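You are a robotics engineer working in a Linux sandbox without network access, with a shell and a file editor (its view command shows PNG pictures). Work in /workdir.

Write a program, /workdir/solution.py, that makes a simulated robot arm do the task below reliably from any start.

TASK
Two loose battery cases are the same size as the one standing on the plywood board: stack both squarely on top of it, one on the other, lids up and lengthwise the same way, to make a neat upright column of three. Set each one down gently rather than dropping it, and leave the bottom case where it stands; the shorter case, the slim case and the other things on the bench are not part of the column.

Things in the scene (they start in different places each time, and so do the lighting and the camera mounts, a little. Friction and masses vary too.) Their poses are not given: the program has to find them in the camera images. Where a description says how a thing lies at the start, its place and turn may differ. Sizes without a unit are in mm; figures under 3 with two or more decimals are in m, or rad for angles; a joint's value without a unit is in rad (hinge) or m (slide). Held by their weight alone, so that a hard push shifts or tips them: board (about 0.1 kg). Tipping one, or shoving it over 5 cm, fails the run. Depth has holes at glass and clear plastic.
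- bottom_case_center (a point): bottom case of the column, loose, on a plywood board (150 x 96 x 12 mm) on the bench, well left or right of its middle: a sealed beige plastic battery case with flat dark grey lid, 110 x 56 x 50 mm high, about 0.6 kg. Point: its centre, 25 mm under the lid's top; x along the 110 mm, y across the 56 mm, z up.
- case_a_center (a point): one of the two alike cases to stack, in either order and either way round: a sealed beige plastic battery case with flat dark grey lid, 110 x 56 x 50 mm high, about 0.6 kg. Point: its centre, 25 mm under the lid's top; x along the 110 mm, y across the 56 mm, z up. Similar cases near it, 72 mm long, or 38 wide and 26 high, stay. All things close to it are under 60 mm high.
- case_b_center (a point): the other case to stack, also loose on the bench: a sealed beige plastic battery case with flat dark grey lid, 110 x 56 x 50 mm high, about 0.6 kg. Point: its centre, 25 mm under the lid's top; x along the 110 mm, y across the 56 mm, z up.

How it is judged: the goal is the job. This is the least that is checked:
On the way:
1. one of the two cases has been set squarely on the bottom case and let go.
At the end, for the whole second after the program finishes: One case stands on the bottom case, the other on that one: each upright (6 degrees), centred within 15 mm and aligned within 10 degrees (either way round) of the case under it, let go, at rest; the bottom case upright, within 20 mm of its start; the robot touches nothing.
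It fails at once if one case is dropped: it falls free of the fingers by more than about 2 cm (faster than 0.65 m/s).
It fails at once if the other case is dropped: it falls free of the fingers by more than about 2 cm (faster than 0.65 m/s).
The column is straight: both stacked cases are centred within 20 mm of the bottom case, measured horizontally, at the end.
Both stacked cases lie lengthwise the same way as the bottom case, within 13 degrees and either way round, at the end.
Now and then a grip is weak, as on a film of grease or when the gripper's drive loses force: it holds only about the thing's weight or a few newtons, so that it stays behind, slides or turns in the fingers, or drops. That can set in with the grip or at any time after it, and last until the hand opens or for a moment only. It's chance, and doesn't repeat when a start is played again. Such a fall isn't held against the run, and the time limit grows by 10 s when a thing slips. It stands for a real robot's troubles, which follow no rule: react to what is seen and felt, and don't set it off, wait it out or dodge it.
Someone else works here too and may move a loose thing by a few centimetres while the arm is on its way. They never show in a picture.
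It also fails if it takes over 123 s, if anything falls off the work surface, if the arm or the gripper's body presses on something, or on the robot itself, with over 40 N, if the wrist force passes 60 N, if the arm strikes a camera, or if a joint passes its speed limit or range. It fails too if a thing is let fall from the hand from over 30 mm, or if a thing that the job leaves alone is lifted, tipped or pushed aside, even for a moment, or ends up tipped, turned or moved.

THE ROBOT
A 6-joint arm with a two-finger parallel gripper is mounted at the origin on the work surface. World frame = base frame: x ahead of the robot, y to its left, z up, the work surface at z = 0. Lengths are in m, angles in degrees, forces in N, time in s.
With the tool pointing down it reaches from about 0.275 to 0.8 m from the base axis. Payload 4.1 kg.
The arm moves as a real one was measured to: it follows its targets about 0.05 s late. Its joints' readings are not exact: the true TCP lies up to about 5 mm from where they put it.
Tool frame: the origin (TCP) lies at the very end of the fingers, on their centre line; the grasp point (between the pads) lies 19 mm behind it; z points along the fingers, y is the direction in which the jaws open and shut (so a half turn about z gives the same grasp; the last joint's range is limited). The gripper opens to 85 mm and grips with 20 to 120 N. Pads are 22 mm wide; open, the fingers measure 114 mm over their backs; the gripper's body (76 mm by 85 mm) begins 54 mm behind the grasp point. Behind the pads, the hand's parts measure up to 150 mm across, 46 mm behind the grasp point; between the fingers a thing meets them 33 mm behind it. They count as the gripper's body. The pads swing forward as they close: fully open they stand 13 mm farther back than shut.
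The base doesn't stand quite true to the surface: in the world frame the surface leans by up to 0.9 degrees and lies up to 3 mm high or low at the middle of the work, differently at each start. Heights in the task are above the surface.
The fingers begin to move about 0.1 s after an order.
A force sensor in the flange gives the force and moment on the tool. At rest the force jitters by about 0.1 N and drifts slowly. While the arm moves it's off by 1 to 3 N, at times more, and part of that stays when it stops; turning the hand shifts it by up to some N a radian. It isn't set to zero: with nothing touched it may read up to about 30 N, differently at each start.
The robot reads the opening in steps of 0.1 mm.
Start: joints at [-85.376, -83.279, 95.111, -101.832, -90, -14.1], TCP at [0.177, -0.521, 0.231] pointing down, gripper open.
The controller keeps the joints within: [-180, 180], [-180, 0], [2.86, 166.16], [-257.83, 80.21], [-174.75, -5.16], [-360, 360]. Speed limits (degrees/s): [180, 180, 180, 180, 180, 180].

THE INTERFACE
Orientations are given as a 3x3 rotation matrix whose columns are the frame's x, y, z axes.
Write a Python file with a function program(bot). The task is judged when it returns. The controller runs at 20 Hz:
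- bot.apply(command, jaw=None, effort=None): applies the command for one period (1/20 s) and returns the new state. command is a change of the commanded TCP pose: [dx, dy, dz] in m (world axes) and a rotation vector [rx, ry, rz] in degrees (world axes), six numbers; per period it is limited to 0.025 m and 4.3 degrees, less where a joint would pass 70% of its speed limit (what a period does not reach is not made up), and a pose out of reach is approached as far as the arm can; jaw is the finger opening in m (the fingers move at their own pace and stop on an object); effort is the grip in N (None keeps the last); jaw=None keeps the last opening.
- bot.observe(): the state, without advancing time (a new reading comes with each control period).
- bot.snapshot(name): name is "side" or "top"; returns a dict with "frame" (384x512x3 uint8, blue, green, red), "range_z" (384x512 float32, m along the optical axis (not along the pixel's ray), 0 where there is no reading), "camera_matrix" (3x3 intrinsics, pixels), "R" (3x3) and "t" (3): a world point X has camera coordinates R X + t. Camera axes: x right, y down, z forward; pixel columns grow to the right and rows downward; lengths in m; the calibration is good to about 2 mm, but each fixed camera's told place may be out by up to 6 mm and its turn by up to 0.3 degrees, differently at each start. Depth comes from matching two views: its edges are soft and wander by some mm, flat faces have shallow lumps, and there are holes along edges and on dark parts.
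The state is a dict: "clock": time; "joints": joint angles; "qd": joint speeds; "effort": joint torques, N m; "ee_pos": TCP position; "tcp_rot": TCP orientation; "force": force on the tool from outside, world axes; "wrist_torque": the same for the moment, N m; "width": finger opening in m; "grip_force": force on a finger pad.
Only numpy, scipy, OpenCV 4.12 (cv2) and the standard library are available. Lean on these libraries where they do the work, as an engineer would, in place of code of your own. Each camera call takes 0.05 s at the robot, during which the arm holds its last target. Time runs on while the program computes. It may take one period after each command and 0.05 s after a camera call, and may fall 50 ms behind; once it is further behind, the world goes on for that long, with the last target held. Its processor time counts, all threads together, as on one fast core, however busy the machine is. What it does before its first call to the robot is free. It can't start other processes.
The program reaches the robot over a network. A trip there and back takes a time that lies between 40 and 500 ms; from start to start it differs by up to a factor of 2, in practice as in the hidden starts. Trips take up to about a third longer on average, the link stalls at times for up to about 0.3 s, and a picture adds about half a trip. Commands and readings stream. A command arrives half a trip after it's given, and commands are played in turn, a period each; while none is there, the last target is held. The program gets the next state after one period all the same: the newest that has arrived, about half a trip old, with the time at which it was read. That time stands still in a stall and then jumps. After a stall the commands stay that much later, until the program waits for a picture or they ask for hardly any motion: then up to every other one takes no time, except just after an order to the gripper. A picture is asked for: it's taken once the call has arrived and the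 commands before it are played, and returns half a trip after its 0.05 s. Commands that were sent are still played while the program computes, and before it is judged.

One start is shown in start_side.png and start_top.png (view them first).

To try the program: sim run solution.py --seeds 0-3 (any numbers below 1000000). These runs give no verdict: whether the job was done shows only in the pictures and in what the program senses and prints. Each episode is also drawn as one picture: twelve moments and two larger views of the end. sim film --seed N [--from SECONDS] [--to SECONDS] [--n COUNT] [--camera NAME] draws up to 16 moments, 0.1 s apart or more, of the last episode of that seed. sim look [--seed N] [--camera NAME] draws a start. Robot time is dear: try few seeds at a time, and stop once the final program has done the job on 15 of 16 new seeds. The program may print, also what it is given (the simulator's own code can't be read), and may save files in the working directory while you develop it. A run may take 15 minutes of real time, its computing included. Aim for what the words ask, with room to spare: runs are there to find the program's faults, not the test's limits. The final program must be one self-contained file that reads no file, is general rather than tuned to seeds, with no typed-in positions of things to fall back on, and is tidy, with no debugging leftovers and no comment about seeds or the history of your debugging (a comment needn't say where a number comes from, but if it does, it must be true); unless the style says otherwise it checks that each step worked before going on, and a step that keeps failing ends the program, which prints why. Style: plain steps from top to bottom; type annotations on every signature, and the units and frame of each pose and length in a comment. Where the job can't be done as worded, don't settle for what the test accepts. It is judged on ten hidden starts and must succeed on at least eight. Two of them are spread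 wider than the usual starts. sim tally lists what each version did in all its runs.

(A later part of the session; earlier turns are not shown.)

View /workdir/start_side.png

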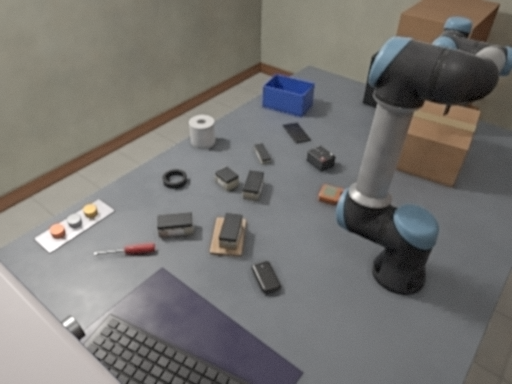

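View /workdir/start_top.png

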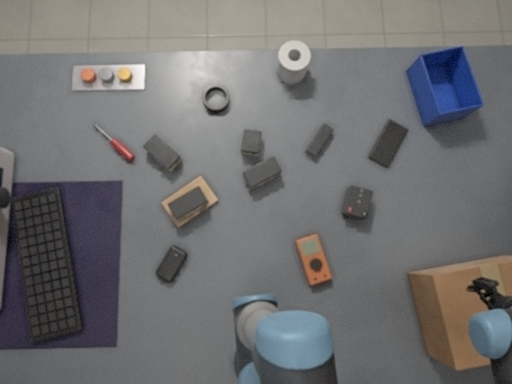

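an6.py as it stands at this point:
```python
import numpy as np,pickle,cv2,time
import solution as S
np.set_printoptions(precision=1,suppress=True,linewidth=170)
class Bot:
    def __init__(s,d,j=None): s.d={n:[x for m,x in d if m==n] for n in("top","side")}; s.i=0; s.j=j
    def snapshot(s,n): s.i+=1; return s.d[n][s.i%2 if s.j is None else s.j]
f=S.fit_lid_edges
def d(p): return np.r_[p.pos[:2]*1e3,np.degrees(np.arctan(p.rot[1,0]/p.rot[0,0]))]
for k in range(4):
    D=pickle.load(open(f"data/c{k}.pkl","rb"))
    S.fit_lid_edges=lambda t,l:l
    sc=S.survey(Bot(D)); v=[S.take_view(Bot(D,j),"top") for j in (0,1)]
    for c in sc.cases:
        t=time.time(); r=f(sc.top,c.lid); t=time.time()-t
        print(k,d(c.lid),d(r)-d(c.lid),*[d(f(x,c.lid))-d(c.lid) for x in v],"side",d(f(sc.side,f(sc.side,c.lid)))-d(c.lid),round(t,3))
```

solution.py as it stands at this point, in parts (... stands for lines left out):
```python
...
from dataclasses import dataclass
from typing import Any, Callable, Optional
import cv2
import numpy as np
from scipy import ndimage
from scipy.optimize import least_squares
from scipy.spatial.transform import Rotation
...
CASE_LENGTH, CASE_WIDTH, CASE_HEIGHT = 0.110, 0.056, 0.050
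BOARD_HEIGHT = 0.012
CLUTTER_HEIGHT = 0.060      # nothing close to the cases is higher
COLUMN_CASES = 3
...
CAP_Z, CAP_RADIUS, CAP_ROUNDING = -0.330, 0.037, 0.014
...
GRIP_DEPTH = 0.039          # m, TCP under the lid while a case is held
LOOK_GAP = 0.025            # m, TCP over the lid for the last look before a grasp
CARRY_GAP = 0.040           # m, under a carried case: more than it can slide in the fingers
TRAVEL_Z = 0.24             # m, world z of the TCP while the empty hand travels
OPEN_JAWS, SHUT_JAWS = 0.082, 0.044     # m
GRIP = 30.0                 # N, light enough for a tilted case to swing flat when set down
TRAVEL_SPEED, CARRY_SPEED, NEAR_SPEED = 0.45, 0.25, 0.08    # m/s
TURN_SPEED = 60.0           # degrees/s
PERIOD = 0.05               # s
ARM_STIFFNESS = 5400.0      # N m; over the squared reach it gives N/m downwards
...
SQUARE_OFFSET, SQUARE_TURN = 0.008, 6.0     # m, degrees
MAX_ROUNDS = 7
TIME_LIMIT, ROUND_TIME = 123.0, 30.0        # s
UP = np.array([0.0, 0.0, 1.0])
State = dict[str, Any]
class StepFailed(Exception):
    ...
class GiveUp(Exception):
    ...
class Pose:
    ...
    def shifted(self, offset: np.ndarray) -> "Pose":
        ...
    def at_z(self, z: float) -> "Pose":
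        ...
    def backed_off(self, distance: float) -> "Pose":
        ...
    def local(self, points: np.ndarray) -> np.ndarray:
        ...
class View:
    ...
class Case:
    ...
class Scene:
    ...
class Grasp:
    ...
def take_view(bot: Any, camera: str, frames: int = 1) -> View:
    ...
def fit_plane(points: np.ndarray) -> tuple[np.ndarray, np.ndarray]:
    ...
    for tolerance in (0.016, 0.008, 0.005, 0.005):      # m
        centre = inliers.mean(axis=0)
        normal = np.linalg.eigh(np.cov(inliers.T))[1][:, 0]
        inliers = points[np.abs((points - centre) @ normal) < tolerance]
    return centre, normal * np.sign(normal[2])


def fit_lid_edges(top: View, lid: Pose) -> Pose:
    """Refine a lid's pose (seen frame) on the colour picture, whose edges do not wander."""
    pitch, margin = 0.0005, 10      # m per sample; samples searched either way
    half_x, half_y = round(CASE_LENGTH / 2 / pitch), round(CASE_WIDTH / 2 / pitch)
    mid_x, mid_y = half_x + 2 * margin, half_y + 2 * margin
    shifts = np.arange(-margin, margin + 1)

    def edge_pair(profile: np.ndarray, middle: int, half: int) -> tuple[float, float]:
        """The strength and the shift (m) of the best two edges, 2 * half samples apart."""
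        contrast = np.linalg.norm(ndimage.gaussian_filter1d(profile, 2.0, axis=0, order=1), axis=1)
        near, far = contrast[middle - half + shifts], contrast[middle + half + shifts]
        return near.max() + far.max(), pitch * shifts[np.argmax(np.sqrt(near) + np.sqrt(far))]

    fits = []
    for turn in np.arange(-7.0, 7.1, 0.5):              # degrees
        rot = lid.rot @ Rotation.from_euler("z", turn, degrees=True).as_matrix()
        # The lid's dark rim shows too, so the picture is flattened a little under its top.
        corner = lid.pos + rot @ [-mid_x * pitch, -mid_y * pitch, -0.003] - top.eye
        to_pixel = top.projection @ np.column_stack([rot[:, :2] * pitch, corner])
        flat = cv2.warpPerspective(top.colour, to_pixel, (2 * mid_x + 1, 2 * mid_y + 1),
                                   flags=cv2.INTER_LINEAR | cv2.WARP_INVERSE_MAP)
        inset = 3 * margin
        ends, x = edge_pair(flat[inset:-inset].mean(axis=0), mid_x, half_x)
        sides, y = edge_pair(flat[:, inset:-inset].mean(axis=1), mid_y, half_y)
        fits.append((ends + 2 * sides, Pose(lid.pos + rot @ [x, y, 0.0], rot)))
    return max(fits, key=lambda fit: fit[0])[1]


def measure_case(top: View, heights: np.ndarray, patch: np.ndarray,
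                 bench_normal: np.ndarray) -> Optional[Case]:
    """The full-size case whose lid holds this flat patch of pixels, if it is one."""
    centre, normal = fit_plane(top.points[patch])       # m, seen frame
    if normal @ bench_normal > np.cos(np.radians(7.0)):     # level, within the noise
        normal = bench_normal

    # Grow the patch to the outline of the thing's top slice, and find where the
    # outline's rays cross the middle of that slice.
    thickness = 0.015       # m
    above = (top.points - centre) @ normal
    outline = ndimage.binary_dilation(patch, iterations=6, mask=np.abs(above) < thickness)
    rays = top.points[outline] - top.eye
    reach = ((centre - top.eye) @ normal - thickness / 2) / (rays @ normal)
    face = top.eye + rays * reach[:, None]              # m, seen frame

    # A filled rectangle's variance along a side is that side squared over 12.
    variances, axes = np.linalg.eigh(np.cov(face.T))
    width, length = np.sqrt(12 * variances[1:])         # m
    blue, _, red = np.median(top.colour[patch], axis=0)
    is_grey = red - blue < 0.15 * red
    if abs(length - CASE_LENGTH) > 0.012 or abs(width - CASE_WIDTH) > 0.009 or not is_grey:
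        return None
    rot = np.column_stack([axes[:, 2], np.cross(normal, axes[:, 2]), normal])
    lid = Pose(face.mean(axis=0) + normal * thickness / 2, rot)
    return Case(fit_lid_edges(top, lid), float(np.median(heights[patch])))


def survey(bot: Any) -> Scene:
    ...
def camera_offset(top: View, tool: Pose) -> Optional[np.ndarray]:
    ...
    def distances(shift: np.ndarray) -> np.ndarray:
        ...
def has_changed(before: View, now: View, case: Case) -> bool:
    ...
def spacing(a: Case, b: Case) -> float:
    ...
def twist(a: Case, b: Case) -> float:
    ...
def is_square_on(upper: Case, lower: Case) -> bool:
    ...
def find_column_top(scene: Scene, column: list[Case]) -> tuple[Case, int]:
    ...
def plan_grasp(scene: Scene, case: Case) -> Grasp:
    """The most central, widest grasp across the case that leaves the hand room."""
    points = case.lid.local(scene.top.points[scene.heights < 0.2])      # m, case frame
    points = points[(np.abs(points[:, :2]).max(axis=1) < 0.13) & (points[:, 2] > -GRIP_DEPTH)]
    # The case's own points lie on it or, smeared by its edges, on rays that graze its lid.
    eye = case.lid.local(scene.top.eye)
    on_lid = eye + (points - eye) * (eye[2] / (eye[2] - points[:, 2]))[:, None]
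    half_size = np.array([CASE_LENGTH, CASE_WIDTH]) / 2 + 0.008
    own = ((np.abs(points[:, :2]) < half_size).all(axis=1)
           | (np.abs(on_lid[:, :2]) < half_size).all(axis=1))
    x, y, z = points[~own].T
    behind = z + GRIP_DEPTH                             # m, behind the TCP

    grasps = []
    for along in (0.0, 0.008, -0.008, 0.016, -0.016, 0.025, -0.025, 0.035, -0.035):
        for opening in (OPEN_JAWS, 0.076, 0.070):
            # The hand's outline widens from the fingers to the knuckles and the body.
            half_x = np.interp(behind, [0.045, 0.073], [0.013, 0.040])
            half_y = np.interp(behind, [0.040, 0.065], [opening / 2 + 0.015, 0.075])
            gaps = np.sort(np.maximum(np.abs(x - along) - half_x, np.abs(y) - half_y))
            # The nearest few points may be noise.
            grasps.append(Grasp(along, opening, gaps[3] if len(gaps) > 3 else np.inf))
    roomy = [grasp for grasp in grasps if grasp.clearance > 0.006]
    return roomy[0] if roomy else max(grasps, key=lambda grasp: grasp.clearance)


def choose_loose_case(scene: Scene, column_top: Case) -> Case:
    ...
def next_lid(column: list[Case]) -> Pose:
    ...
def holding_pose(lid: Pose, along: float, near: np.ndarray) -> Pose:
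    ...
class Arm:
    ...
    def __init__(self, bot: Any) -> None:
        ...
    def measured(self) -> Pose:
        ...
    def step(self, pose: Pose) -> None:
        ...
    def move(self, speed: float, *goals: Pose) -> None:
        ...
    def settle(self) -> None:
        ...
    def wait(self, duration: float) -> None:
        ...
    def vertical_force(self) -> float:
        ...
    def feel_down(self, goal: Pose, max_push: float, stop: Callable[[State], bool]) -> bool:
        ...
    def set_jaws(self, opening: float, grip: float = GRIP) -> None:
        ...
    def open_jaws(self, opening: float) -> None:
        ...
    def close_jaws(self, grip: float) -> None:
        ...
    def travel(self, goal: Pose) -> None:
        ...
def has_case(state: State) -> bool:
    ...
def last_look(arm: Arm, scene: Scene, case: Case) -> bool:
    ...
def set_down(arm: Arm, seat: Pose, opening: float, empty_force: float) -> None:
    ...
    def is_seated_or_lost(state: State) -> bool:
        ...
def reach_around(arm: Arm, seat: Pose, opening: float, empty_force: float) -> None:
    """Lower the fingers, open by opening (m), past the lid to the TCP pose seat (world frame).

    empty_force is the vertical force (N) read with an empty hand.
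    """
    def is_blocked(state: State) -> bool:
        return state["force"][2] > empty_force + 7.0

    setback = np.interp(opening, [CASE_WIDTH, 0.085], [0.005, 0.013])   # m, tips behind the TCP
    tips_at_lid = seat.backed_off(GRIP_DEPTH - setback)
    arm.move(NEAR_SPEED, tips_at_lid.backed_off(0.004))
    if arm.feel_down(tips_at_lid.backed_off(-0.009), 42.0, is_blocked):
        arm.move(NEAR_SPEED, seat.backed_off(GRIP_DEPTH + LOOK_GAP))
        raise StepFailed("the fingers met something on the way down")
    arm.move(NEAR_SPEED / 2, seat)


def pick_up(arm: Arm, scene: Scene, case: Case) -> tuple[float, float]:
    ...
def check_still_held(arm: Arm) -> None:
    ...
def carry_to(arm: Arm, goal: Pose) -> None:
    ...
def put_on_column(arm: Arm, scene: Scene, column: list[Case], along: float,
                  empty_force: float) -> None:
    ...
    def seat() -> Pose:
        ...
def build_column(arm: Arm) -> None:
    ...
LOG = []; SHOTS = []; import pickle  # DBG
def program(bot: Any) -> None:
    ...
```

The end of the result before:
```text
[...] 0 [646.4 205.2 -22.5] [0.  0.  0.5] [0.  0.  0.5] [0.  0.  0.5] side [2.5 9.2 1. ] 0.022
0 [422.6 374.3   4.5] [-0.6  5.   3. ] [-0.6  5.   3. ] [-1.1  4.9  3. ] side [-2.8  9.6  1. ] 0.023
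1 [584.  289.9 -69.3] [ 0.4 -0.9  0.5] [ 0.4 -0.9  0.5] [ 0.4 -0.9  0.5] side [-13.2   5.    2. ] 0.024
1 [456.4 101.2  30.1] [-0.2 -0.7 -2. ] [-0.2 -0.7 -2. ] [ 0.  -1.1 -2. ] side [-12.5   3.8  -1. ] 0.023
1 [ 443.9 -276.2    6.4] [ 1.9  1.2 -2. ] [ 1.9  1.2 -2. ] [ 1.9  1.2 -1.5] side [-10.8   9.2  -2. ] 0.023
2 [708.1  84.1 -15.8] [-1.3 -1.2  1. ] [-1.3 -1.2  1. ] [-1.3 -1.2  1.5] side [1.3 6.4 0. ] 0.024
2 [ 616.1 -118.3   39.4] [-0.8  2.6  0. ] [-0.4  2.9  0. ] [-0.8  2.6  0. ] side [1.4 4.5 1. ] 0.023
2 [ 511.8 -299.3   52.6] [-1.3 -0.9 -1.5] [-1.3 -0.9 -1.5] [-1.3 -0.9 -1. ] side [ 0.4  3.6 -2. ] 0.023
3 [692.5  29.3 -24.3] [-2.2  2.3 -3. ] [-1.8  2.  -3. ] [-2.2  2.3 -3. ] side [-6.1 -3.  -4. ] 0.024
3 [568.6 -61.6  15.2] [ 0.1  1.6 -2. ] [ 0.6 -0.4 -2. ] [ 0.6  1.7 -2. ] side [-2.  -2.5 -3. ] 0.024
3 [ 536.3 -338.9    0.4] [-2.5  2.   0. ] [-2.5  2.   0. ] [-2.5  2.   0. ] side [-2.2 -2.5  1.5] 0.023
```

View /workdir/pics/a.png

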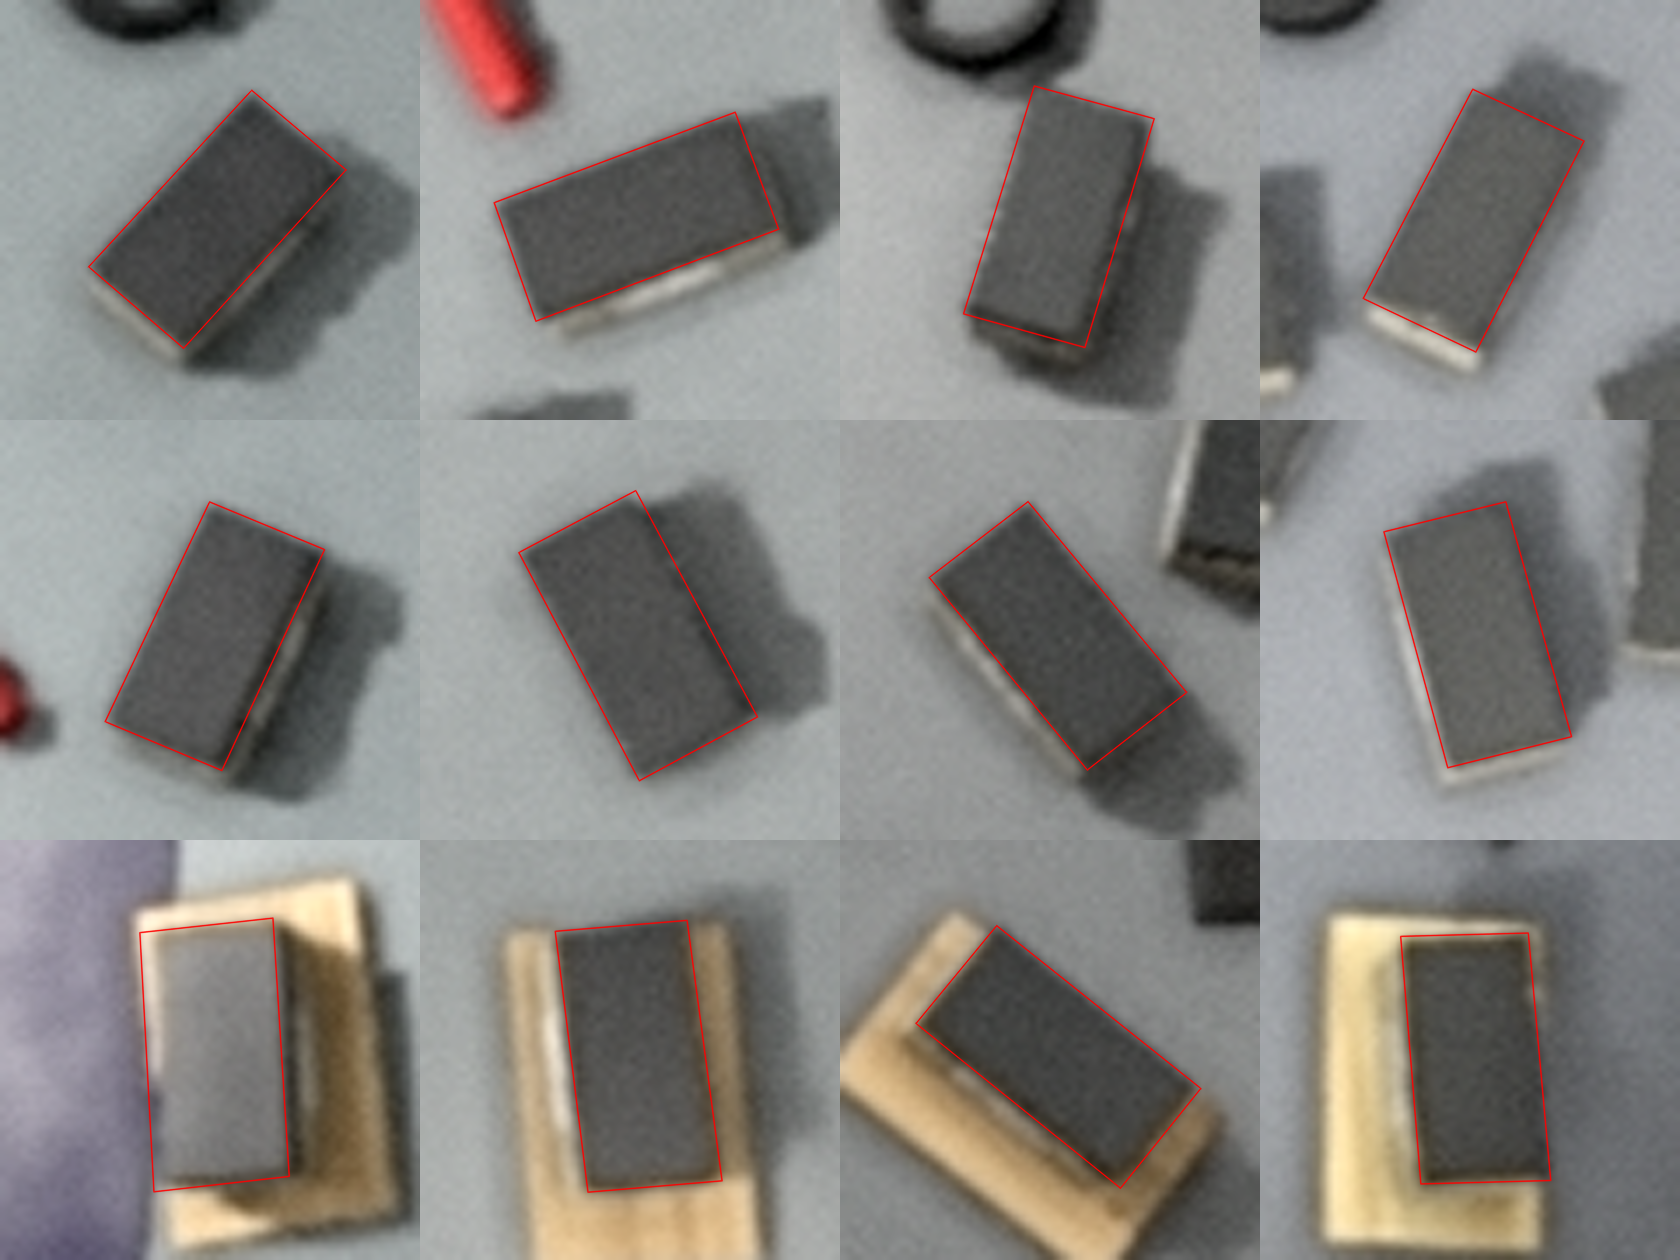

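```bash
cd /workdir; python3 - <<'E'
s=open("solution.py").read()
def between(a,b,new):
    global s
    i=s.index(a); j=s.index(b,i); s=s[:i]+new+s[j:]
def rep(a,b):
    global s
    assert s.count(a)==1,a
    s=s.replace(a,b)
between("        contrast = np.linalg.norm(ndimage.gauss","        return near.max()",'''        lid_colour = np.median(profile[middle - half:middle + half], axis=0)
        unlike_lid = np.linalg.norm(profile - lid_colour, axis=1)
        rise = ndimage.gaussian_filter1d(unlike_lid, 2.0, order=1)
        near = np.maximum(-rise[middle - half + shifts], 0.0)
        far = np.maximum(rise[middle + half + shifts], 0.0)
''')
rep('''        fits.append((ends + 2 * sides, Pose(lid.pos + rot @ [x, y, 0.0], rot)))''','''        # Colour and depth place the centre about equally well: take their mean.
        fits.append((ends + 2 * sides, Pose(lid.pos + rot @ [x / 2, y / 2, 0.0], rot)))''')
open("solution.py","w").write(s)
E
python3 an6.py; sim run solution.py --seeds 3-6
```

```text
0 [665.8   6.7 -41.4] [-0.6 -0.8  1. ] [-0.6 -0.8  1.5] [-0.7 -0.8  0.5] side [0.2 5.9 2. ] 0.024
0 [646.4 205.2 -22.5] [0.9 2.3 0.5] [0.9 2.3 0.5] [0.8 2.1 0.5] side [1.3 4.8 2. ] 0.023
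0 [422.6 374.3   4.5] [1.5 2.7 2. ] [1.5 2.7 2. ] [1.5 2.7 2. ] side [1.8 5.1 3. ] 0.022
1 [584.  289.9 -69.3] [ 0.6 -2.2  0.5] [ 0.6 -2.2  0.5] [-0.7  1.1  0.5] side [-6.3  1.8  1.5] 0.024
1 [456.4 101.2  30.1] [-1.3  1.3 -2. ] [-1.3  1.3 -2.5] [-1.3  1.3 -2. ] side [-6.4  0.6 -1. ] 0.023
1 [ 443.9 -276.2    6.4] [ 1.   0.3 -2. ] [ 1.   0.3 -2. ] [ 1.   0.3 -2. ] side [-5.4  2.5 -1.5] 0.023
2 [708.1  84.1 -15.8] [1.9 1.3 1. ] [1.9 1.3 1. ] [1.9 1.3 1.5] side [1.2 4.3 0. ] 0.024
2 [ 616.1 -118.3   39.4] [0.9 2.4 0. ] [0.8 2.2 0. ] [0.8 2.6 0. ] side [1.  3.5 0.5] 0.023
2 [ 511.8 -299.3   52.6] [-0.9 -0.3 -1.5] [-1.  -0.5 -1.5] [-0.9 -0.3 -1.5] side [ 0.3  2.7 -2. ] 0.025
3 [692.5  29.3 -24.3] [-1.4  0.5 -3. ] [-1.5  0.5 -2.5] [-1.4  0.5 -4. ] side [-4.3 -2.2 -4. ] 0.025
3 [568.6 -61.6  15.2] [ 0.3  0.8 -2. ] [ 0.3  1.1 -2. ] [ 0.6  0.9 -1.5] side [-2.8  3.  -4. ] 0.023
3 [ 536.3 -338.9    0.4] [-1.3  0.7  0. ] [-1.3  0.7  0. ] [-1.3  0.5  0. ] side [-2.8 -2.9 -1.5] 0.023
seed 3: ran (59.23 s, 0.14 s of it while the program computed)
  peaks (forces smoothed over 0.04 s; joint_speed as a share of its limit): {'wrist_N': 25.08, 'joint_speed': 0.55}; upsets: ['case_a was moved 25 mm at 4.3 s']
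  printed:
    DBG case [710.2  85.6  55.6] -14.7 49.6 1.0
    DBG case [ 617.3 -115.5   54. ] 39.2 49.6 1.0
    DBG case [ 510.7 -299.7   64.7] 50.9 62.2 1.0
    DBG Grasp(along=0.0, opening=0.082, clearance=np.float64(0.01775481287726966)) 1.8667
    DBG cap 833 [-2.1 -5.   5.7] 0.0011
    DBG look at 5.6167
    DBG changed 0 1 of 132
    DBG changed 0 3 of 785
    DBG closed 0.05566 36.11508071422577 10.6833
    DBG weight 7.1 35.28975963592529 11.8
    DBG cap 946 [-1.5 -3.7  5.2] 0.0009
    DBG look at 15.7917
    DBG changed 0 5 of 321
    DBG changed 0 6 of 801
    DBG touch True past seat 1.8 f 22.5 w 0.05566 t 23.4833
    DBG case [697.4 107.1  55.5] -13.5 49.8 1.0
    DBG case [ 507.9 -301.6  114. ] 50.4 111.5 1.0
    level 1: 2.8 mm and 0.5 degrees off the case under it
    DBG Grasp(along=0.0, opening=0.082, clearance=np.float64(0.07286866991495196)) 28.5083
    DBG cap 770 [-0.3 -7.4  5.3] 0.001
    DBG look at 32.9917
    DBG changed 0 0 of 44
    DBG changed 0 4 of 910
    DBG closed 0.05577 34.17477607727051 37.475
    DBG weight 5.3 33.29824984073639 38.5083
    DBG cap 1093 [-2.3 -3.2  4.9] 0.0009
    DBG look at 43.7
    DBG changed 0 28 of 455
    DBG changed 0 44 of 1127
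    DBG touch True past seat 1.5 f 18.8 w 0.05577 t 51.5
    DBG case [ 505.7 -304.2  163.6] 49.2 161.0 1.0
    level 2: 2.9 mm and 1.2 degrees off the case under it
    done: the column of three stands
    DBG log 71543
seed 4: ran (57.21 s, 0.15 s of it while the program computed)
  peaks (forces smoothed over 0.04 s; joint_speed as a share of its limit): {'wrist_N': 22.01, 'joint_speed': 0.28}
  printed:
    DBG case [655.   47.6  49.1] 15.6 49.0 1.0
    DBG case [570.3 -64.5  50.8] -4.7 49.4 1.0
    DBG case [535.  323.9  63.3] 9.6 62.2 1.0
    DBG Grasp(along=0.0, opening=0.082, clearance=np.float64(0.03262851482982688)) 1.625
    DBG cap 737 [-5.  -5.7 -2.1] 0.001
    DBG look at 5.8083
    DBG changed 0 0 of 0
    DBG changed 0 5 of 887
    DBG closed 0.05566 35.30076205730438 10.1583
    DBG weight 5.4 34.489529728889465 11.15
    DBG cap 882 [-2.3 -5.5 -3.5] 0.0009
    DBG look at 15.1583
    DBG changed 0 0 of 102
    DBG changed 0 0 of 1266
    DBG touch True past seat 3.3 f 20.5 w 0.05566 t 21.825
    DBG case [570.4 -64.8  51.1] -4.5 49.9 1.0
    DBG case [536.7 323.2 113.2] 9.2 112.4 1.0
    level 1: 1.4 mm and 0.4 degrees off the case under it
    DBG Grasp(along=0.0, opening=0.082, clearance=np.float64(0.046709874643225784)) 28.15
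    DBG cap 752 [-6.2 -4.2 -1.1] 0.0011
    DBG look at 31.7
    DBG changed 0 0 of 0
    DBG changed 0 0 of 835
    DBG closed 0.05566 34.98883903026581 36.95
    DBG weight 7.9 33.94598186016083 38.075
    DBG cap 1022 [-2.6 -5.9 -3.4] 0.0009
    DBG look at 42.7667
    DBG changed 0 3 of 204
    DBG changed 0 35 of 1759
    DBG touch True past seat 2.9 f 21.5 w 0.05566 t 49.475
    DBG case [538.4 322.9 163. ] 9.4 162.1 1.0
    level 2: 1.2 mm and 0.2 degrees off the case under it
    done: the column of three stands
    DBG log 178864
seed 5: ran (51.12 s, 0.14 s of it while the program computed)
  peaks (forces smoothed over 0.04 s; joint_speed as a share of its limit): {'wrist_N': 22.25, 'joint_speed': 0.42}
  printed:
    DBG case [696.4 137.9  47.6] 44.6 50.2 1.0
    DBG case [ 684.9 -123.9   43. ] -54.7 49.3 1.0
    DBG case [ 546.2 -414.4   52. ] -17.3 62.2 1.0
    DBG Grasp(along=0.0, opening=0.082, clearance=np.float64(0.08040440701390288)) 1.6417
    DBG cap 736 [-1.6 -4.6 -2.6] 0.0011
    DBG look at 5.2917
    DBG changed 0 1 of 135
    DBG changed 0 10 of 720
    DBG closed 0.05566 34.740800857543945 9.35
    DBG weight 6.5 33.963825702667236 10.3
    DBG cap 931 [-6.6 -2.8 -3.1] 0.001
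    DBG look at 14.1917
    DBG changed 0 0 of 713
    DBG changed 0 6 of 650
    DBG touch True past seat 1.1 f 8.4 w 0.05566 t 19.4
    DBG case [696.  137.7  47. ] 44.2 49.5 1.0
    DBG case [ 544.9 -414.   102.3] -18.5 112.6 1.0
    level 1: 1.9 mm and 1.2 degrees off the case under it
    DBG Grasp(along=0.0, opening=0.082, clearance=np.float64(0.05636367936665664)) 24.0083
    DBG cap 795 [-1.5 -4.1 -2.3] 0.001
    DBG look at 28.3333
    DBG changed 0 0 of 182
    DBG changed 0 24 of 883
    DBG closed 0.05566 35.443634390830994 32.375
    DBG weight 7.7 34.50853228569031 33.325
    DBG cap 1094 [-5.6 -1.8 -3.7] 0.0009
    DBG look at 38.7583
    DBG changed 0 2 of 1075
    DBG changed 0 18 of 961
    DBG touch True past seat 1.8 f 21.5 w 0.05566 t 43.975
    DBG case [ 543.4 -415.5  152.2] -18.4 162.6 1.0
    level 2: 1.8 mm and 0.1 degrees off the case under it
    done: the column of three stands
    DBG log 32653
seed 6: ran (61.43 s, 0.13 s of it while the program computed)
  peaks (forces smoothed over 0.04 s; joint_speed as a share of its limit): {'wrist_N': 20.63, 'joint_speed': 0.43}
  printed:
    DBG case [667.4 -82.7  50.9] -31.3 51.0 1.0
    DBG case [662.7 261.4  49.4] 43.4 49.6 1.0
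    DBG case [548.3 413.8  61.5] -8.1 60.6 1.0
    DBG Grasp(along=0.0, opening=0.082, clearance=np.float64(0.04911124888069309)) 2.2583
    DBG cap 773 [-2.7 -3.8 -0.2] 0.0011
    DBG look at 7.2833
    DBG changed 0 0 of 80
    DBG changed 0 2 of 1109
    DBG closed 0.05566 35.70472776889801 12.125
    DBG weight 5.9 34.97409760951996 13.3333
    DBG cap 957 [-3.3 -5.2 -2.6] 0.001
    DBG look at 17.45
    DBG changed 0 1 of 112
    DBG changed 0 0 of 1278
    DBG touch True past seat 0.9 f 18.0 w 0.05566 t 24.0667
    DBG case [667.  -82.6  50.8] -32.2 50.9 1.0
    DBG case [551.8 412.6 112.5] -7.9 111.6 1.0
    level 1: 3.2 mm and 0.2 degrees off the case under it
    DBG Grasp(along=0.0, opening=0.082, clearance=np.float64(0.029890028830768016)) 31.3167
    DBG cap 852 [-3.4 -3.6  1.3] 0.001
    DBG look at 35.525
    DBG changed 0 4 of 5
    DBG changed 0 10 of 832
    DBG closed 0.05566 35.52047789096832 40.5167
    DBG weight 5.1 32.91815936565399 41.625
    DBG cap 1110 [-2.8 -3.5 -2.5] 0.001
    DBG look at 47.2083
    DBG changed 0 1 of 117
    DBG changed 9 31 of 1659
    DBG touch True past seat -4.7 f 11.9 w 0.05555 t 52.5833
    DBG case [550.4 410.3 162.8] -8.2 162.0 1.0
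    level 2: 3.0 mm and 0.3 degrees off the case under it
    done: the column of three stands
    DBG log 78038
seed 3 drawn, picture: /workdir/pics/film_17_3.png
seed 4 drawn, picture: /workdir/pics/film_17_4.png
seed 5 drawn, picture: /workdir/pics/film_17_5.png
seed 6 drawn, picture: /workdir/pics/film_17_6.png
4 run
```

```bash
cd /workdir; cat > an7.py <<'E'
import numpy as np,pickle,cv2,sys
import solution as S
np.set_printoptions(precision=1,suppress=True,linewidth=170)
class Bot:
    def __init__(s,a,b): s.d={"top":list(a),"side":list(b)}
    def snapshot(s,n): return s.d[n].pop(0)
f=S.fit_lid_edges; S.fit_lid_edges=lambda t,l:l
rows=[]
for k in (71543,178864,32653,78038):
    D=pickle.load(open(f"data/s{k}.pkl","rb")); row=[]
    for i,(n,sh) in enumerate(D):
        if n=="top" and len(sh)==2:
            sc=S.survey(Bot(sh,D[i+1][1])); c=max(sc.cases,key=lambda c:c.height); r=f(sc.top,c.lid)
            print(k,c.lid.pos*1e3,(r.pos-c.lid.pos)*2e3)
            q0=sc.top.projection@(c.lid.pos-sc.top.eye); o=(q0[:2]/q0[2]).astype(int)-30
            t=cv2.resize(np.clip((sc.top.colour[o[1]:o[1]+60,o[0]:o[0]+60]-30)*1.7,0,255).astype(np.uint8),None,fx=7,fy=7,interpolation=cv2.INTER_CUBIC)
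            for p,col in ((c.lid.pos,(0,0,255)),(2*r.pos-c.lid.pos,(0,255,0))):
                P=p+np.array([[1,1,0],[1,-1,0],[-1,-1,0],[-1,1,0]])*[.055,.028,0]@r.rot.T
                q=(P-sc.top.eye)@sc.top.projection.T; q=q[:,:2]/q[:,2:]
                cv2.polylines(t,[(((q-o+.5)*7-.5)*16).astype(np.int32)],True,col,1,cv2.LINE_AA,4)
            row.append(t)
    rows.append(np.vstack(row))
cv2.imwrite("pics/a.png",np.hstack(rows))
E
python3 an7.py
```

View /workdir/pics/a.png

```text
71543 [ 511.5 -299.4   64.7] [-1.7 -0.5 -0. ]
71543 [ 508.8 -301.7  114. ] [-1.8  0.2 -0. ]
71543 [ 506.3 -304.7  163.6] [-1.1  1.  -0. ]
178864 [535.  323.7  63.3] [-0.1  0.5 -0. ]
178864 [536.2 322.9 113.2] [ 0.9  0.7 -0. ]
178864 [537.7 322.3 163. ] [ 1.3  1.2 -0. ]
32653 [ 546.2 -415.5   52. ] [0.1 2.1 0. ]
32653 [ 544.2 -414.5  102.3] [1.4 1.1 0. ]
32653 [ 544.  -415.9  152.2] [-1.3  0.9  0. ]
78038 [548.1 413.6  61.5] [ 0.6  0.4 -0. ]
78038 [550.6 413.1 112.5] [ 2.4 -0.8 -0. ]
78038 [549.2 410.3 162.8] [ 2.5  0.1 -0. ]
```

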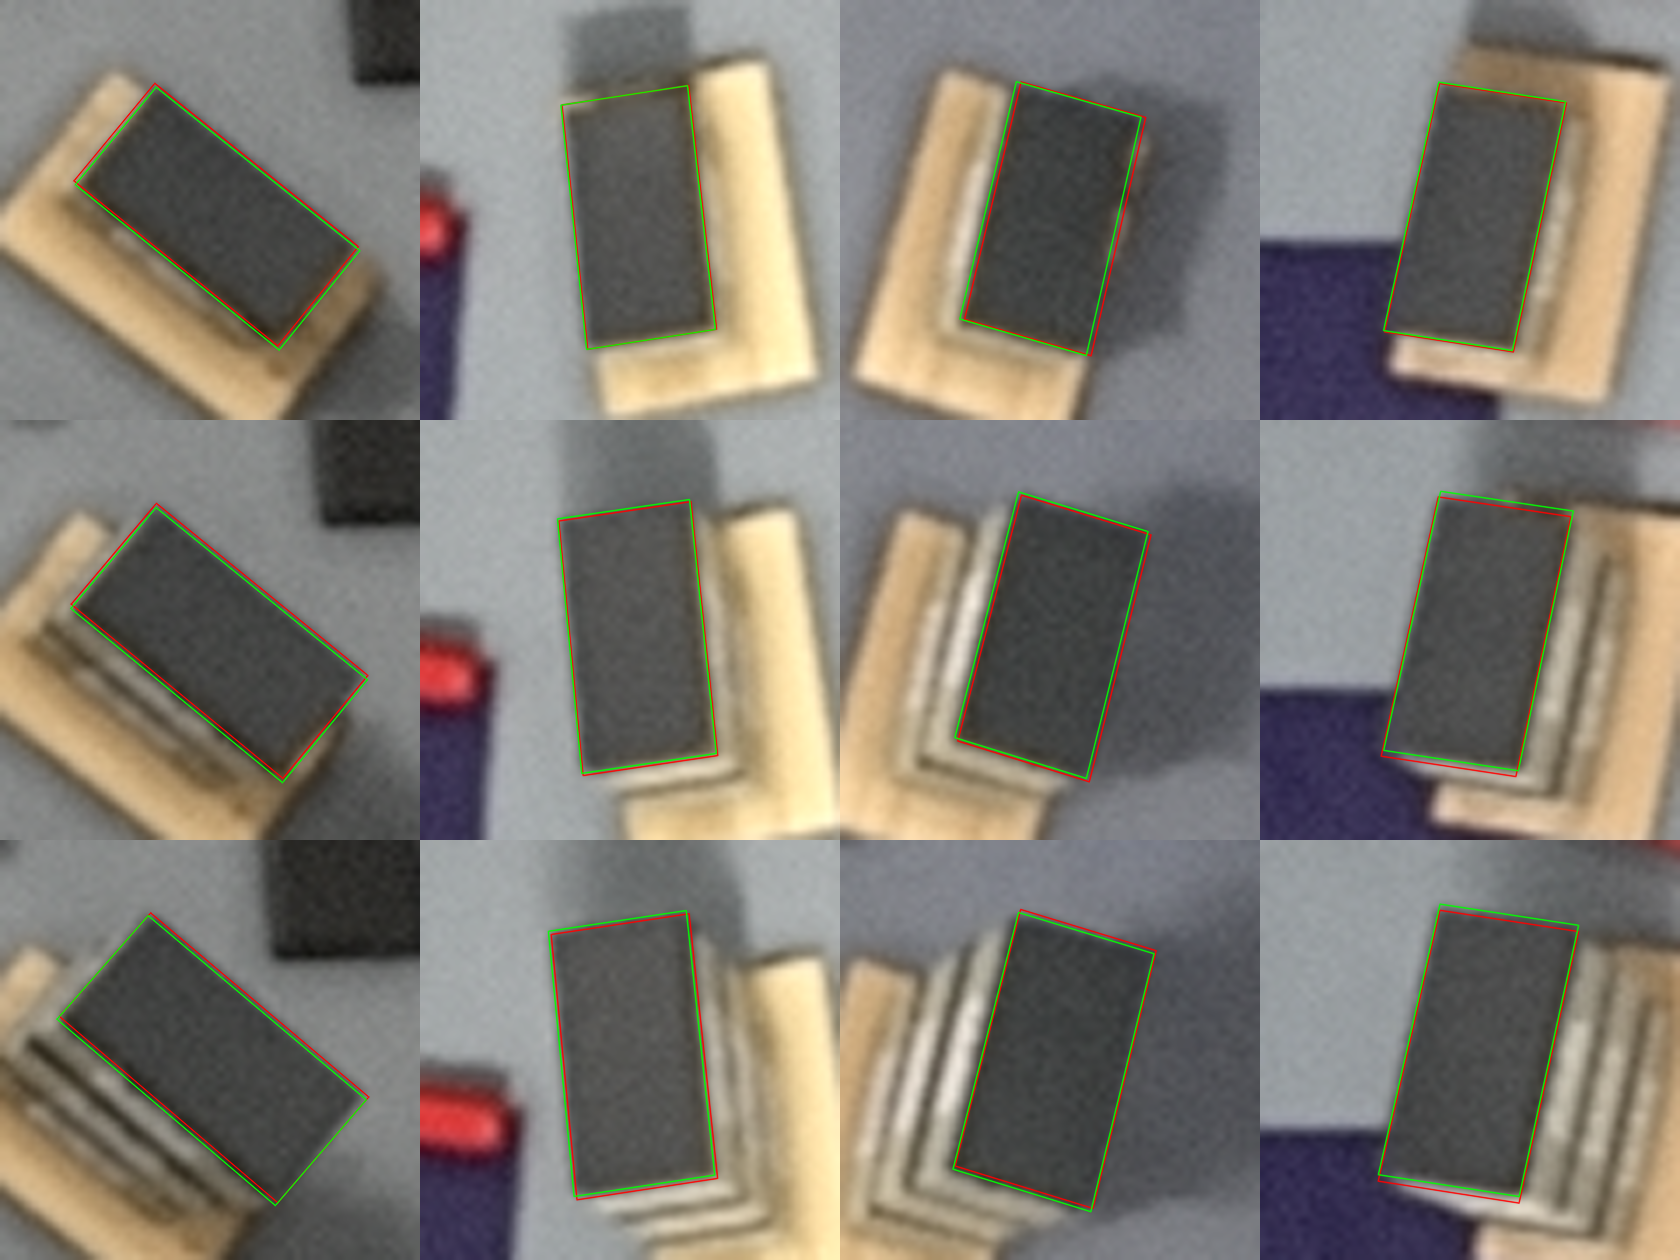

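```bash
cd /workdir; python3 - <<'E'
import re
s=open("solution.py").read()
def between(a,b,new):
    global s
    i=s.index(a); j=s.index(b,i); s=s[:i]+new+s[j:]
def rep(a,b):
    global s
    assert s.count(a)==1,a
    s=s.replace(a,b)
s="".join(l for l in s.splitlines(True) if "DBG" not in l)
between("def fit_lid_edges(","def measure_case(",'''def align_with_edges(top: View, lid: Pose) -> Pose:
    """Turn a lid's pose (seen frame) to fit its edges in the colour picture.

    The depth picture's edges wander, which leaves the turn some degrees out.
    """
    pitch = 0.0005          # m per sample of the flattened picture
    slack = 10              # samples by which an edge may be out of place
    half_x, half_y = (round(side / 2 / pitch) + 2 * slack for side in (CASE_LENGTH, CASE_WIDTH))

    def edge_contrast(profile: np.ndarray) -> float:
        """The sum of the steepest colour changes at both ends of a line across the lid."""
        change = np.linalg.norm(ndimage.gaussian_filter1d(profile, 2.0, axis=0, order=1), axis=1)
        return change[slack:3 * slack].max() + change[-3 * slack:-slack].max()

    def sharpness(rot: np.ndarray) -> float:
        """How well the lid's edges run along the axes of rot."""
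        corner = lid.pos - rot[:, :2] @ [half_x * pitch, half_y * pitch]    # m, seen frame
        to_pixel = top.projection @ np.column_stack([rot[:, :2] * pitch, corner - top.eye])
        flat = cv2.warpPerspective(top.colour, to_pixel, (2 * half_x + 1, 2 * half_y + 1),
                                   flags=cv2.INTER_LINEAR | cv2.WARP_INVERSE_MAP)
        inner = slice(3 * slack, -3 * slack)
        return (edge_contrast(flat[inner].mean(axis=0))
                + 2 * edge_contrast(flat[:, inner].mean(axis=1)))

    turns = [lid.rot @ Rotation.from_euler("z", turn, degrees=True).as_matrix()
             for turn in np.arange(-7.0, 7.1, 0.5)]
    return Pose(lid.pos, max(turns, key=sharpness))


''')
rep("fit_lid_edges(top","align_with_edges(top")
rep("    points = points[(np.abs(points[:, :2]).max(axis=1) < 0.13) & (points[:, 2] > -GRIP_DEPTH)]\n",
"""    tips_z = 0.007 - GRIP_DEPTH                         # m, case frame, with the jaws open
    points = points[(np.abs(points[:, :2]).max(axis=1) < 0.13) & (points[:, 2] > tips_z)]
""")
rep("    arm.move(NEAR_SPEED, tips_at_lid.backed_off(0.004))\n","    arm.move(NEAR_SPEED, tips_at_lid.backed_off(0.004))\n    arm.settle()\n")
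open("solution.py","w").write(s)
E
cat > mk.py <<'E'
import sys
s=open("solution.py").read()
F={
"tilt":'''
_hp=holding_pose; _pu=pick_up; _sd=set_down; N=[0]
def pick_up(arm,scene,case):
    global holding_pose
    N[0]+=1
    def hp(l,a,n):
        p=_hp(l,a,n)
        if N[0]==1: return Pose(p.pos,p.rot@Rotation.from_euler("y",18,degrees=True).as_matrix()).backed_off(0.006)
        if N[0]==2: return p.backed_off(0.017)
        return p
    holding_pose=hp
    ra=reach_around
    try: return _pu(arm,scene,case)
    finally: holding_pose=_hp
def set_down(arm,seat,o,f):
    _sd(arm,seat,o,f); print("released at",round(seat.local(arm.target.pos)[2]*1e3,1),"t",arm.state["clock"])
''',
"miss":'''
_nl=next_lid; _po=put_on_column; N=[0]
def put_on_column(*a):
    N[0]+=1; _po(*a)
def next_lid(c):
    p=_nl(c)
    return Pose(p.pos+p.rot@[.016,.009,0],p.rot@Rotation.from_euler("z",14,degrees=True).as_matrix()) if N[0]==1 else p
''',
"drop":'''
_step=Arm.step; _ct=carry_to; N=[0]; G=[None]
def carry_to(arm,goal):
    N[0]+=1
    d=np.linalg.norm(goal.pos[:2]-arm.target.pos[:2])
    if N[0] in (1,3): G[0]=(goal.pos[:2],d*(0.65 if N[0]==1 else 0.4))
    _ct(arm,goal)
    if N[0] in (1,3): arm.set_jaws(SHUT_JAWS); arm.wait(1.0)
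def step(self,pose):
    _step(self,pose)
    if G[0] and np.linalg.norm(pose.pos[:2]-G[0][0])<G[0][1]:
        G[0]=None; self.bot.apply(np.zeros(6),jaw=.062); print("injected drop",self.state["clock"])
Arm.step=step
'''}
for k,v in F.items(): open(f"t_{k}.py","w").write(s+v)
E
python3 mk.py; sim run t_tilt.py --seeds 7; sim run t_miss.py --seeds 9; sim run t_drop.py --seeds 10-12
```

```text
seed 7: ran (81.01 s, 0.25 s of it while the program computed)
  peaks (forces smoothed over 0.04 s; joint_speed as a share of its limit): {'wrist_N': 33.21, 'joint_speed': 0.32}
  printed:
    released at -21.3 t 19.2083
    level 1: 15.0 mm and 0.4 degrees off the case under it
    released at -18.8 t 47.9417
    level 1: 0.6 mm and 0.3 degrees off the case under it
    released at 2.0 t 75.8583
    level 2: 1.8 mm and 0.1 degrees off the case under it
    done: the column of three stands
seed 7 drawn, picture: /workdir/pics/film_18_7.png
1 run
seed 9: ran (109.85 s, 0.31 s of it while the program computed)
  peaks (forces smoothed over 0.04 s; joint_speed as a share of its limit): {'wrist_N': 21.86, 'joint_speed': 0.45}; upsets: ['case_a was moved 22 mm at 3.8 s']
  printed:
    at 5 s: the case or its neighbour was moved
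    level 1: 21.4 mm and 13.4 degrees off the case under it
    level 1: 4.1 mm and 0.2 degrees off the case under it
    level 2: 0.7 mm and 0.4 degrees off the case under it
    done: the column of three stands
seed 9 drawn, picture: /workdir/pics/film_19_9.png
1 run
seed 10: stopped at 133.01 s: out of time (133.01 s, 0.26 s of it while the program computed)
  peaks (forces smoothed over 0.04 s; joint_speed as a share of its limit): {'wrist_N': 21.69, 'joint_speed': 0.46}
  printed:
    injected drop 14.1583
    at 18 s: the case slipped out of the fingers
    at 34 s: the case stayed behind as the hand rose
    level 1: 2.3 mm and 0.7 degrees off the case under it
    injected drop 75.9417
    at 80 s: the case slipped out of the fingers
    at 97 s: the fingers did not get hold of the case
    at 113 s: the fingers did not get hold of the case
    at 118 s: no loose full-size case shows with its lid up
    at 133 s: the fingers did not get hold of the case
seed 11: ran (94.87 s, 0.28 s of it while the program computed)
  peaks (forces smoothed over 0.04 s; joint_speed as a share of its limit): {'wrist_N': 21.89, 'joint_speed': 0.41}
  printed:
    injected drop 12.6583
    at 16 s: the case slipped out of the fingers
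    injected drop 33.2333
    at 37 s: the case slipped out of the fingers
    level 1: 3.2 mm and 0.2 degrees off the case under it
    level 2: 0.9 mm and 0.6 degrees off the case under it
    done: the column of three stands
seed 12: stopped at 123.01 s: out of time (123.01 s, 0.42 s of it while the program computed)
  peaks (forces smoothed over 0.04 s; joint_speed as a share of its limit): {'wrist_N': 21.83, 'joint_speed': 0.5}
  printed:
    injected drop 14.5333
    at 18 s: the case slipped out of the fingers
    at 28 s: the case or its neighbour was moved
    level 1: 1.4 mm and 1.2 degrees off the case under it
    injected drop 77.9917
    at 81 s: the case slipped out of the fingers
    at 99 s: the fingers did not get hold of the case
    at 116 s: the fingers did not get hold of the case
seed 10 drawn, picture: /workdir/pics/film_22_10.png
seed 11 drawn, picture: /workdir/pics/film_22_11.png
seed 12 drawn, picture: /workdir/pics/film_22_12.png
3 run
```

View /workdir/pics/film_22_10.png

View /workdir/pics/film_22_12.png

```bash
cd /workdir; sim film --seed 7 --from 14 --to 21 --n 8 --camera side; sim tally
```

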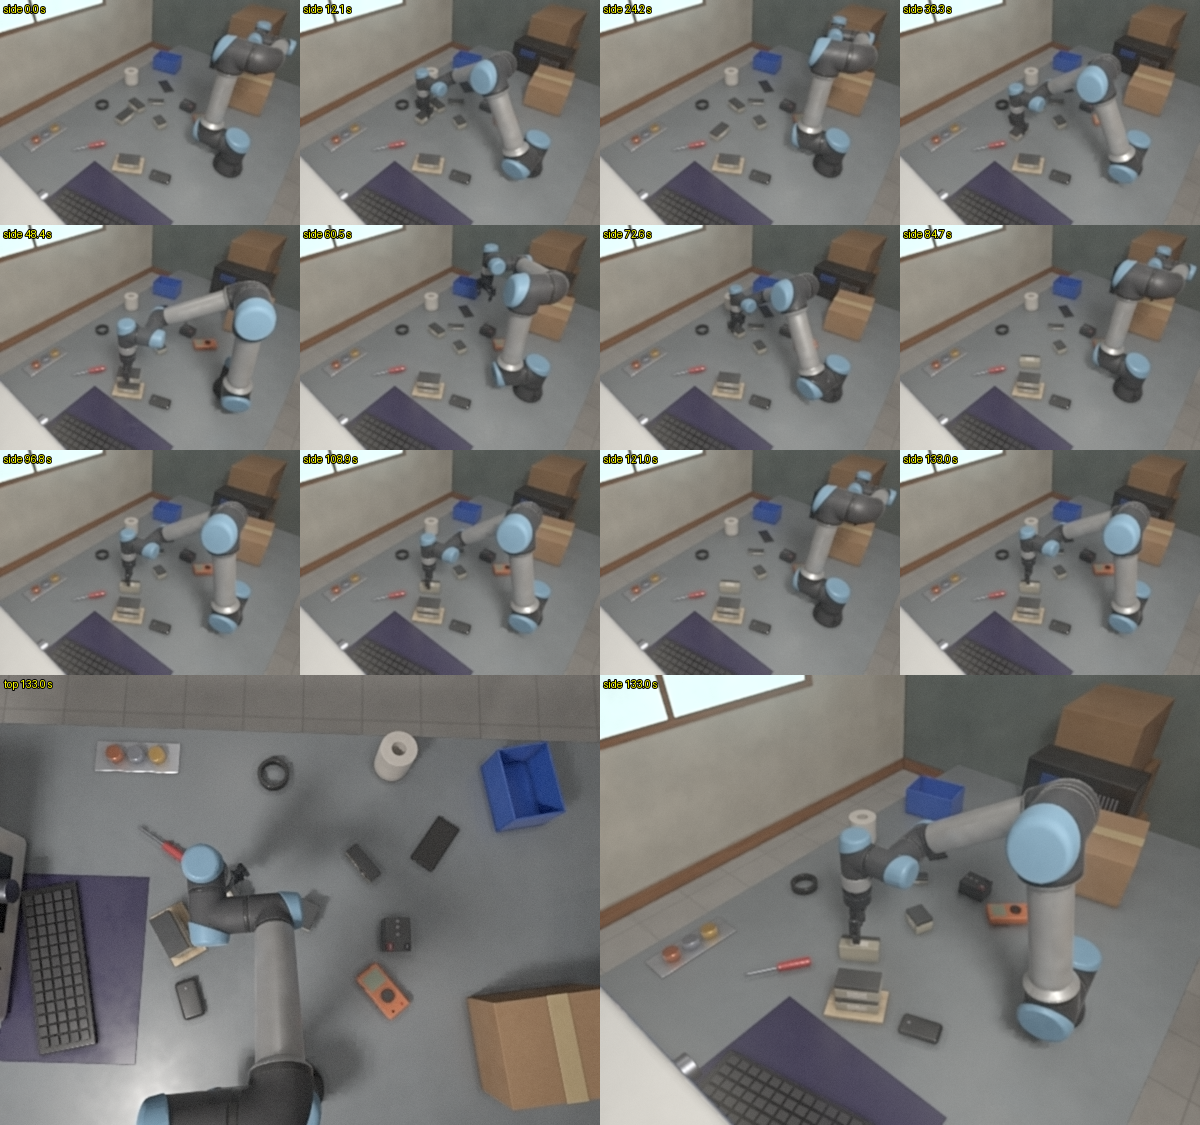

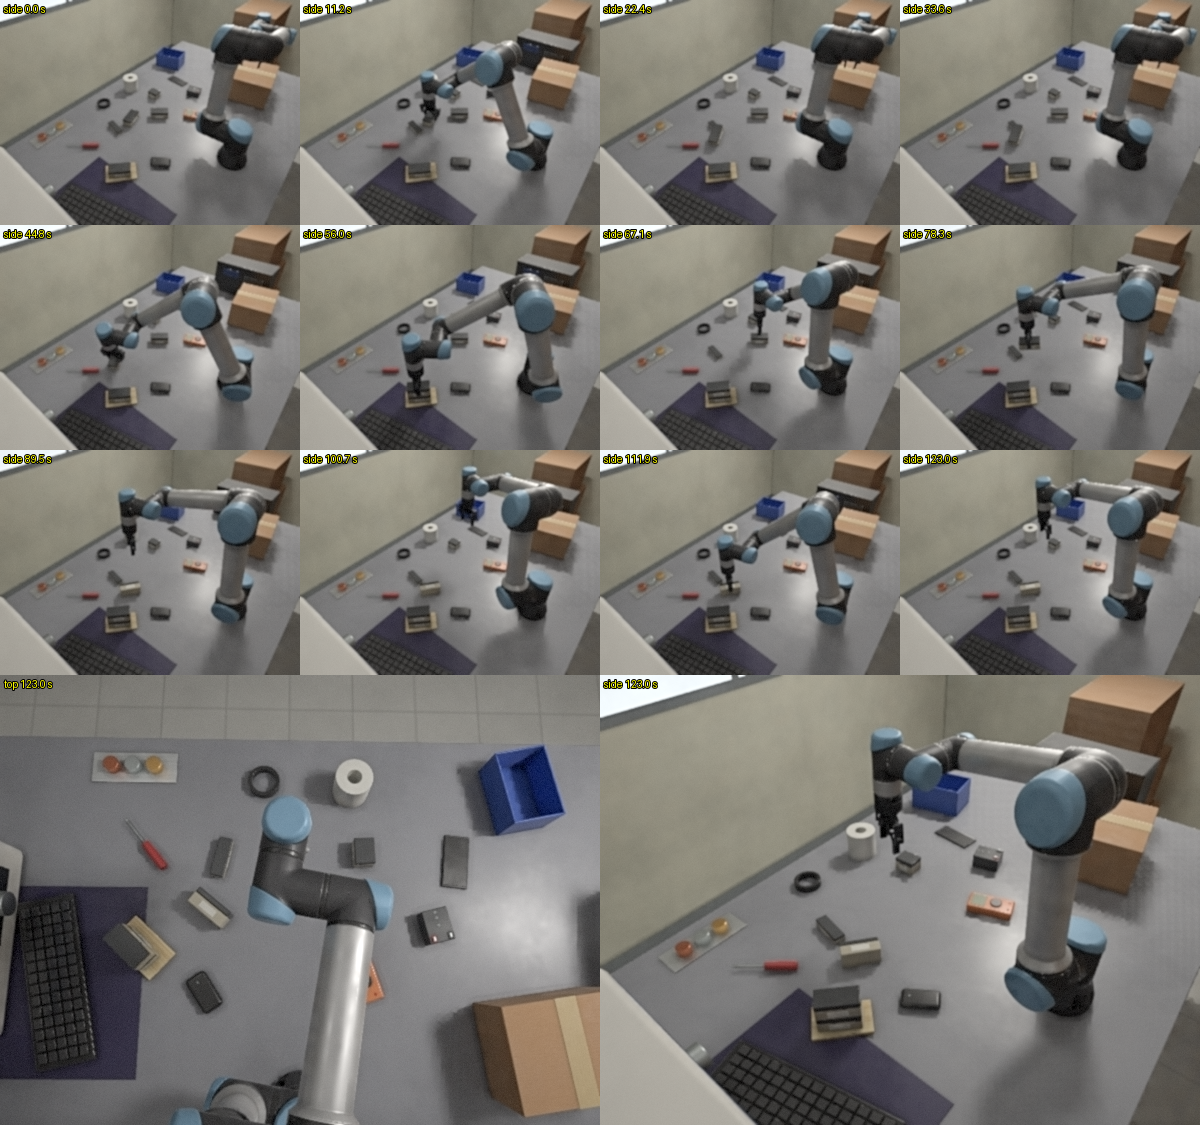

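```text
picture: /workdir/pics/part_0_7.png
version 1, cap.py: 4 runs, on seeds 0-3; peak wrist force 0 N, highest fall 0 mm, largest shift of a thing to be left alone 0 mm
version 2, cap2.py: 3 runs, on seeds 0-2; peak wrist force 5 N, highest fall 0 mm, largest shift of a thing to be left alone 0 mm
version 3, solution.py: 2 runs, on seeds 0-1; peak wrist force 24 N, highest fall 157 mm, largest shift of a thing to be left alone 0 mm
version 4, exp1.py: 1 runs, on seeds 2; peak wrist force 40 N, highest fall 0 mm, largest shift of a thing to be left alone 0 mm
version 5, solution.py: 3 runs, on seeds 0-2; peak wrist force 33 N, highest fall 0 mm, largest shift of a thing to be left alone 0 mm
version 6, solution.py: 4 runs, on seeds 3-6; peak wrist force 25 N, highest fall 0 mm, largest shift of a thing to be left alone 0 mm
version 7, t_tilt.py: 1 runs, on seeds 7; peak wrist force 33 N, highest fall 4 mm, largest shift of a thing to be left alone 1 mm
version 8, t_miss.py: 1 runs, on seeds 9; peak wrist force 22 N, highest fall 0 mm, largest shift of a thing to be left alone 0 mm
version 9, t_drop.py: 3 runs, on seeds 10-12; peak wrist force 22 N, highest fall 113 mm, largest shift of a thing to be left alone 29 mm
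The program as it stands hasn't run.
```

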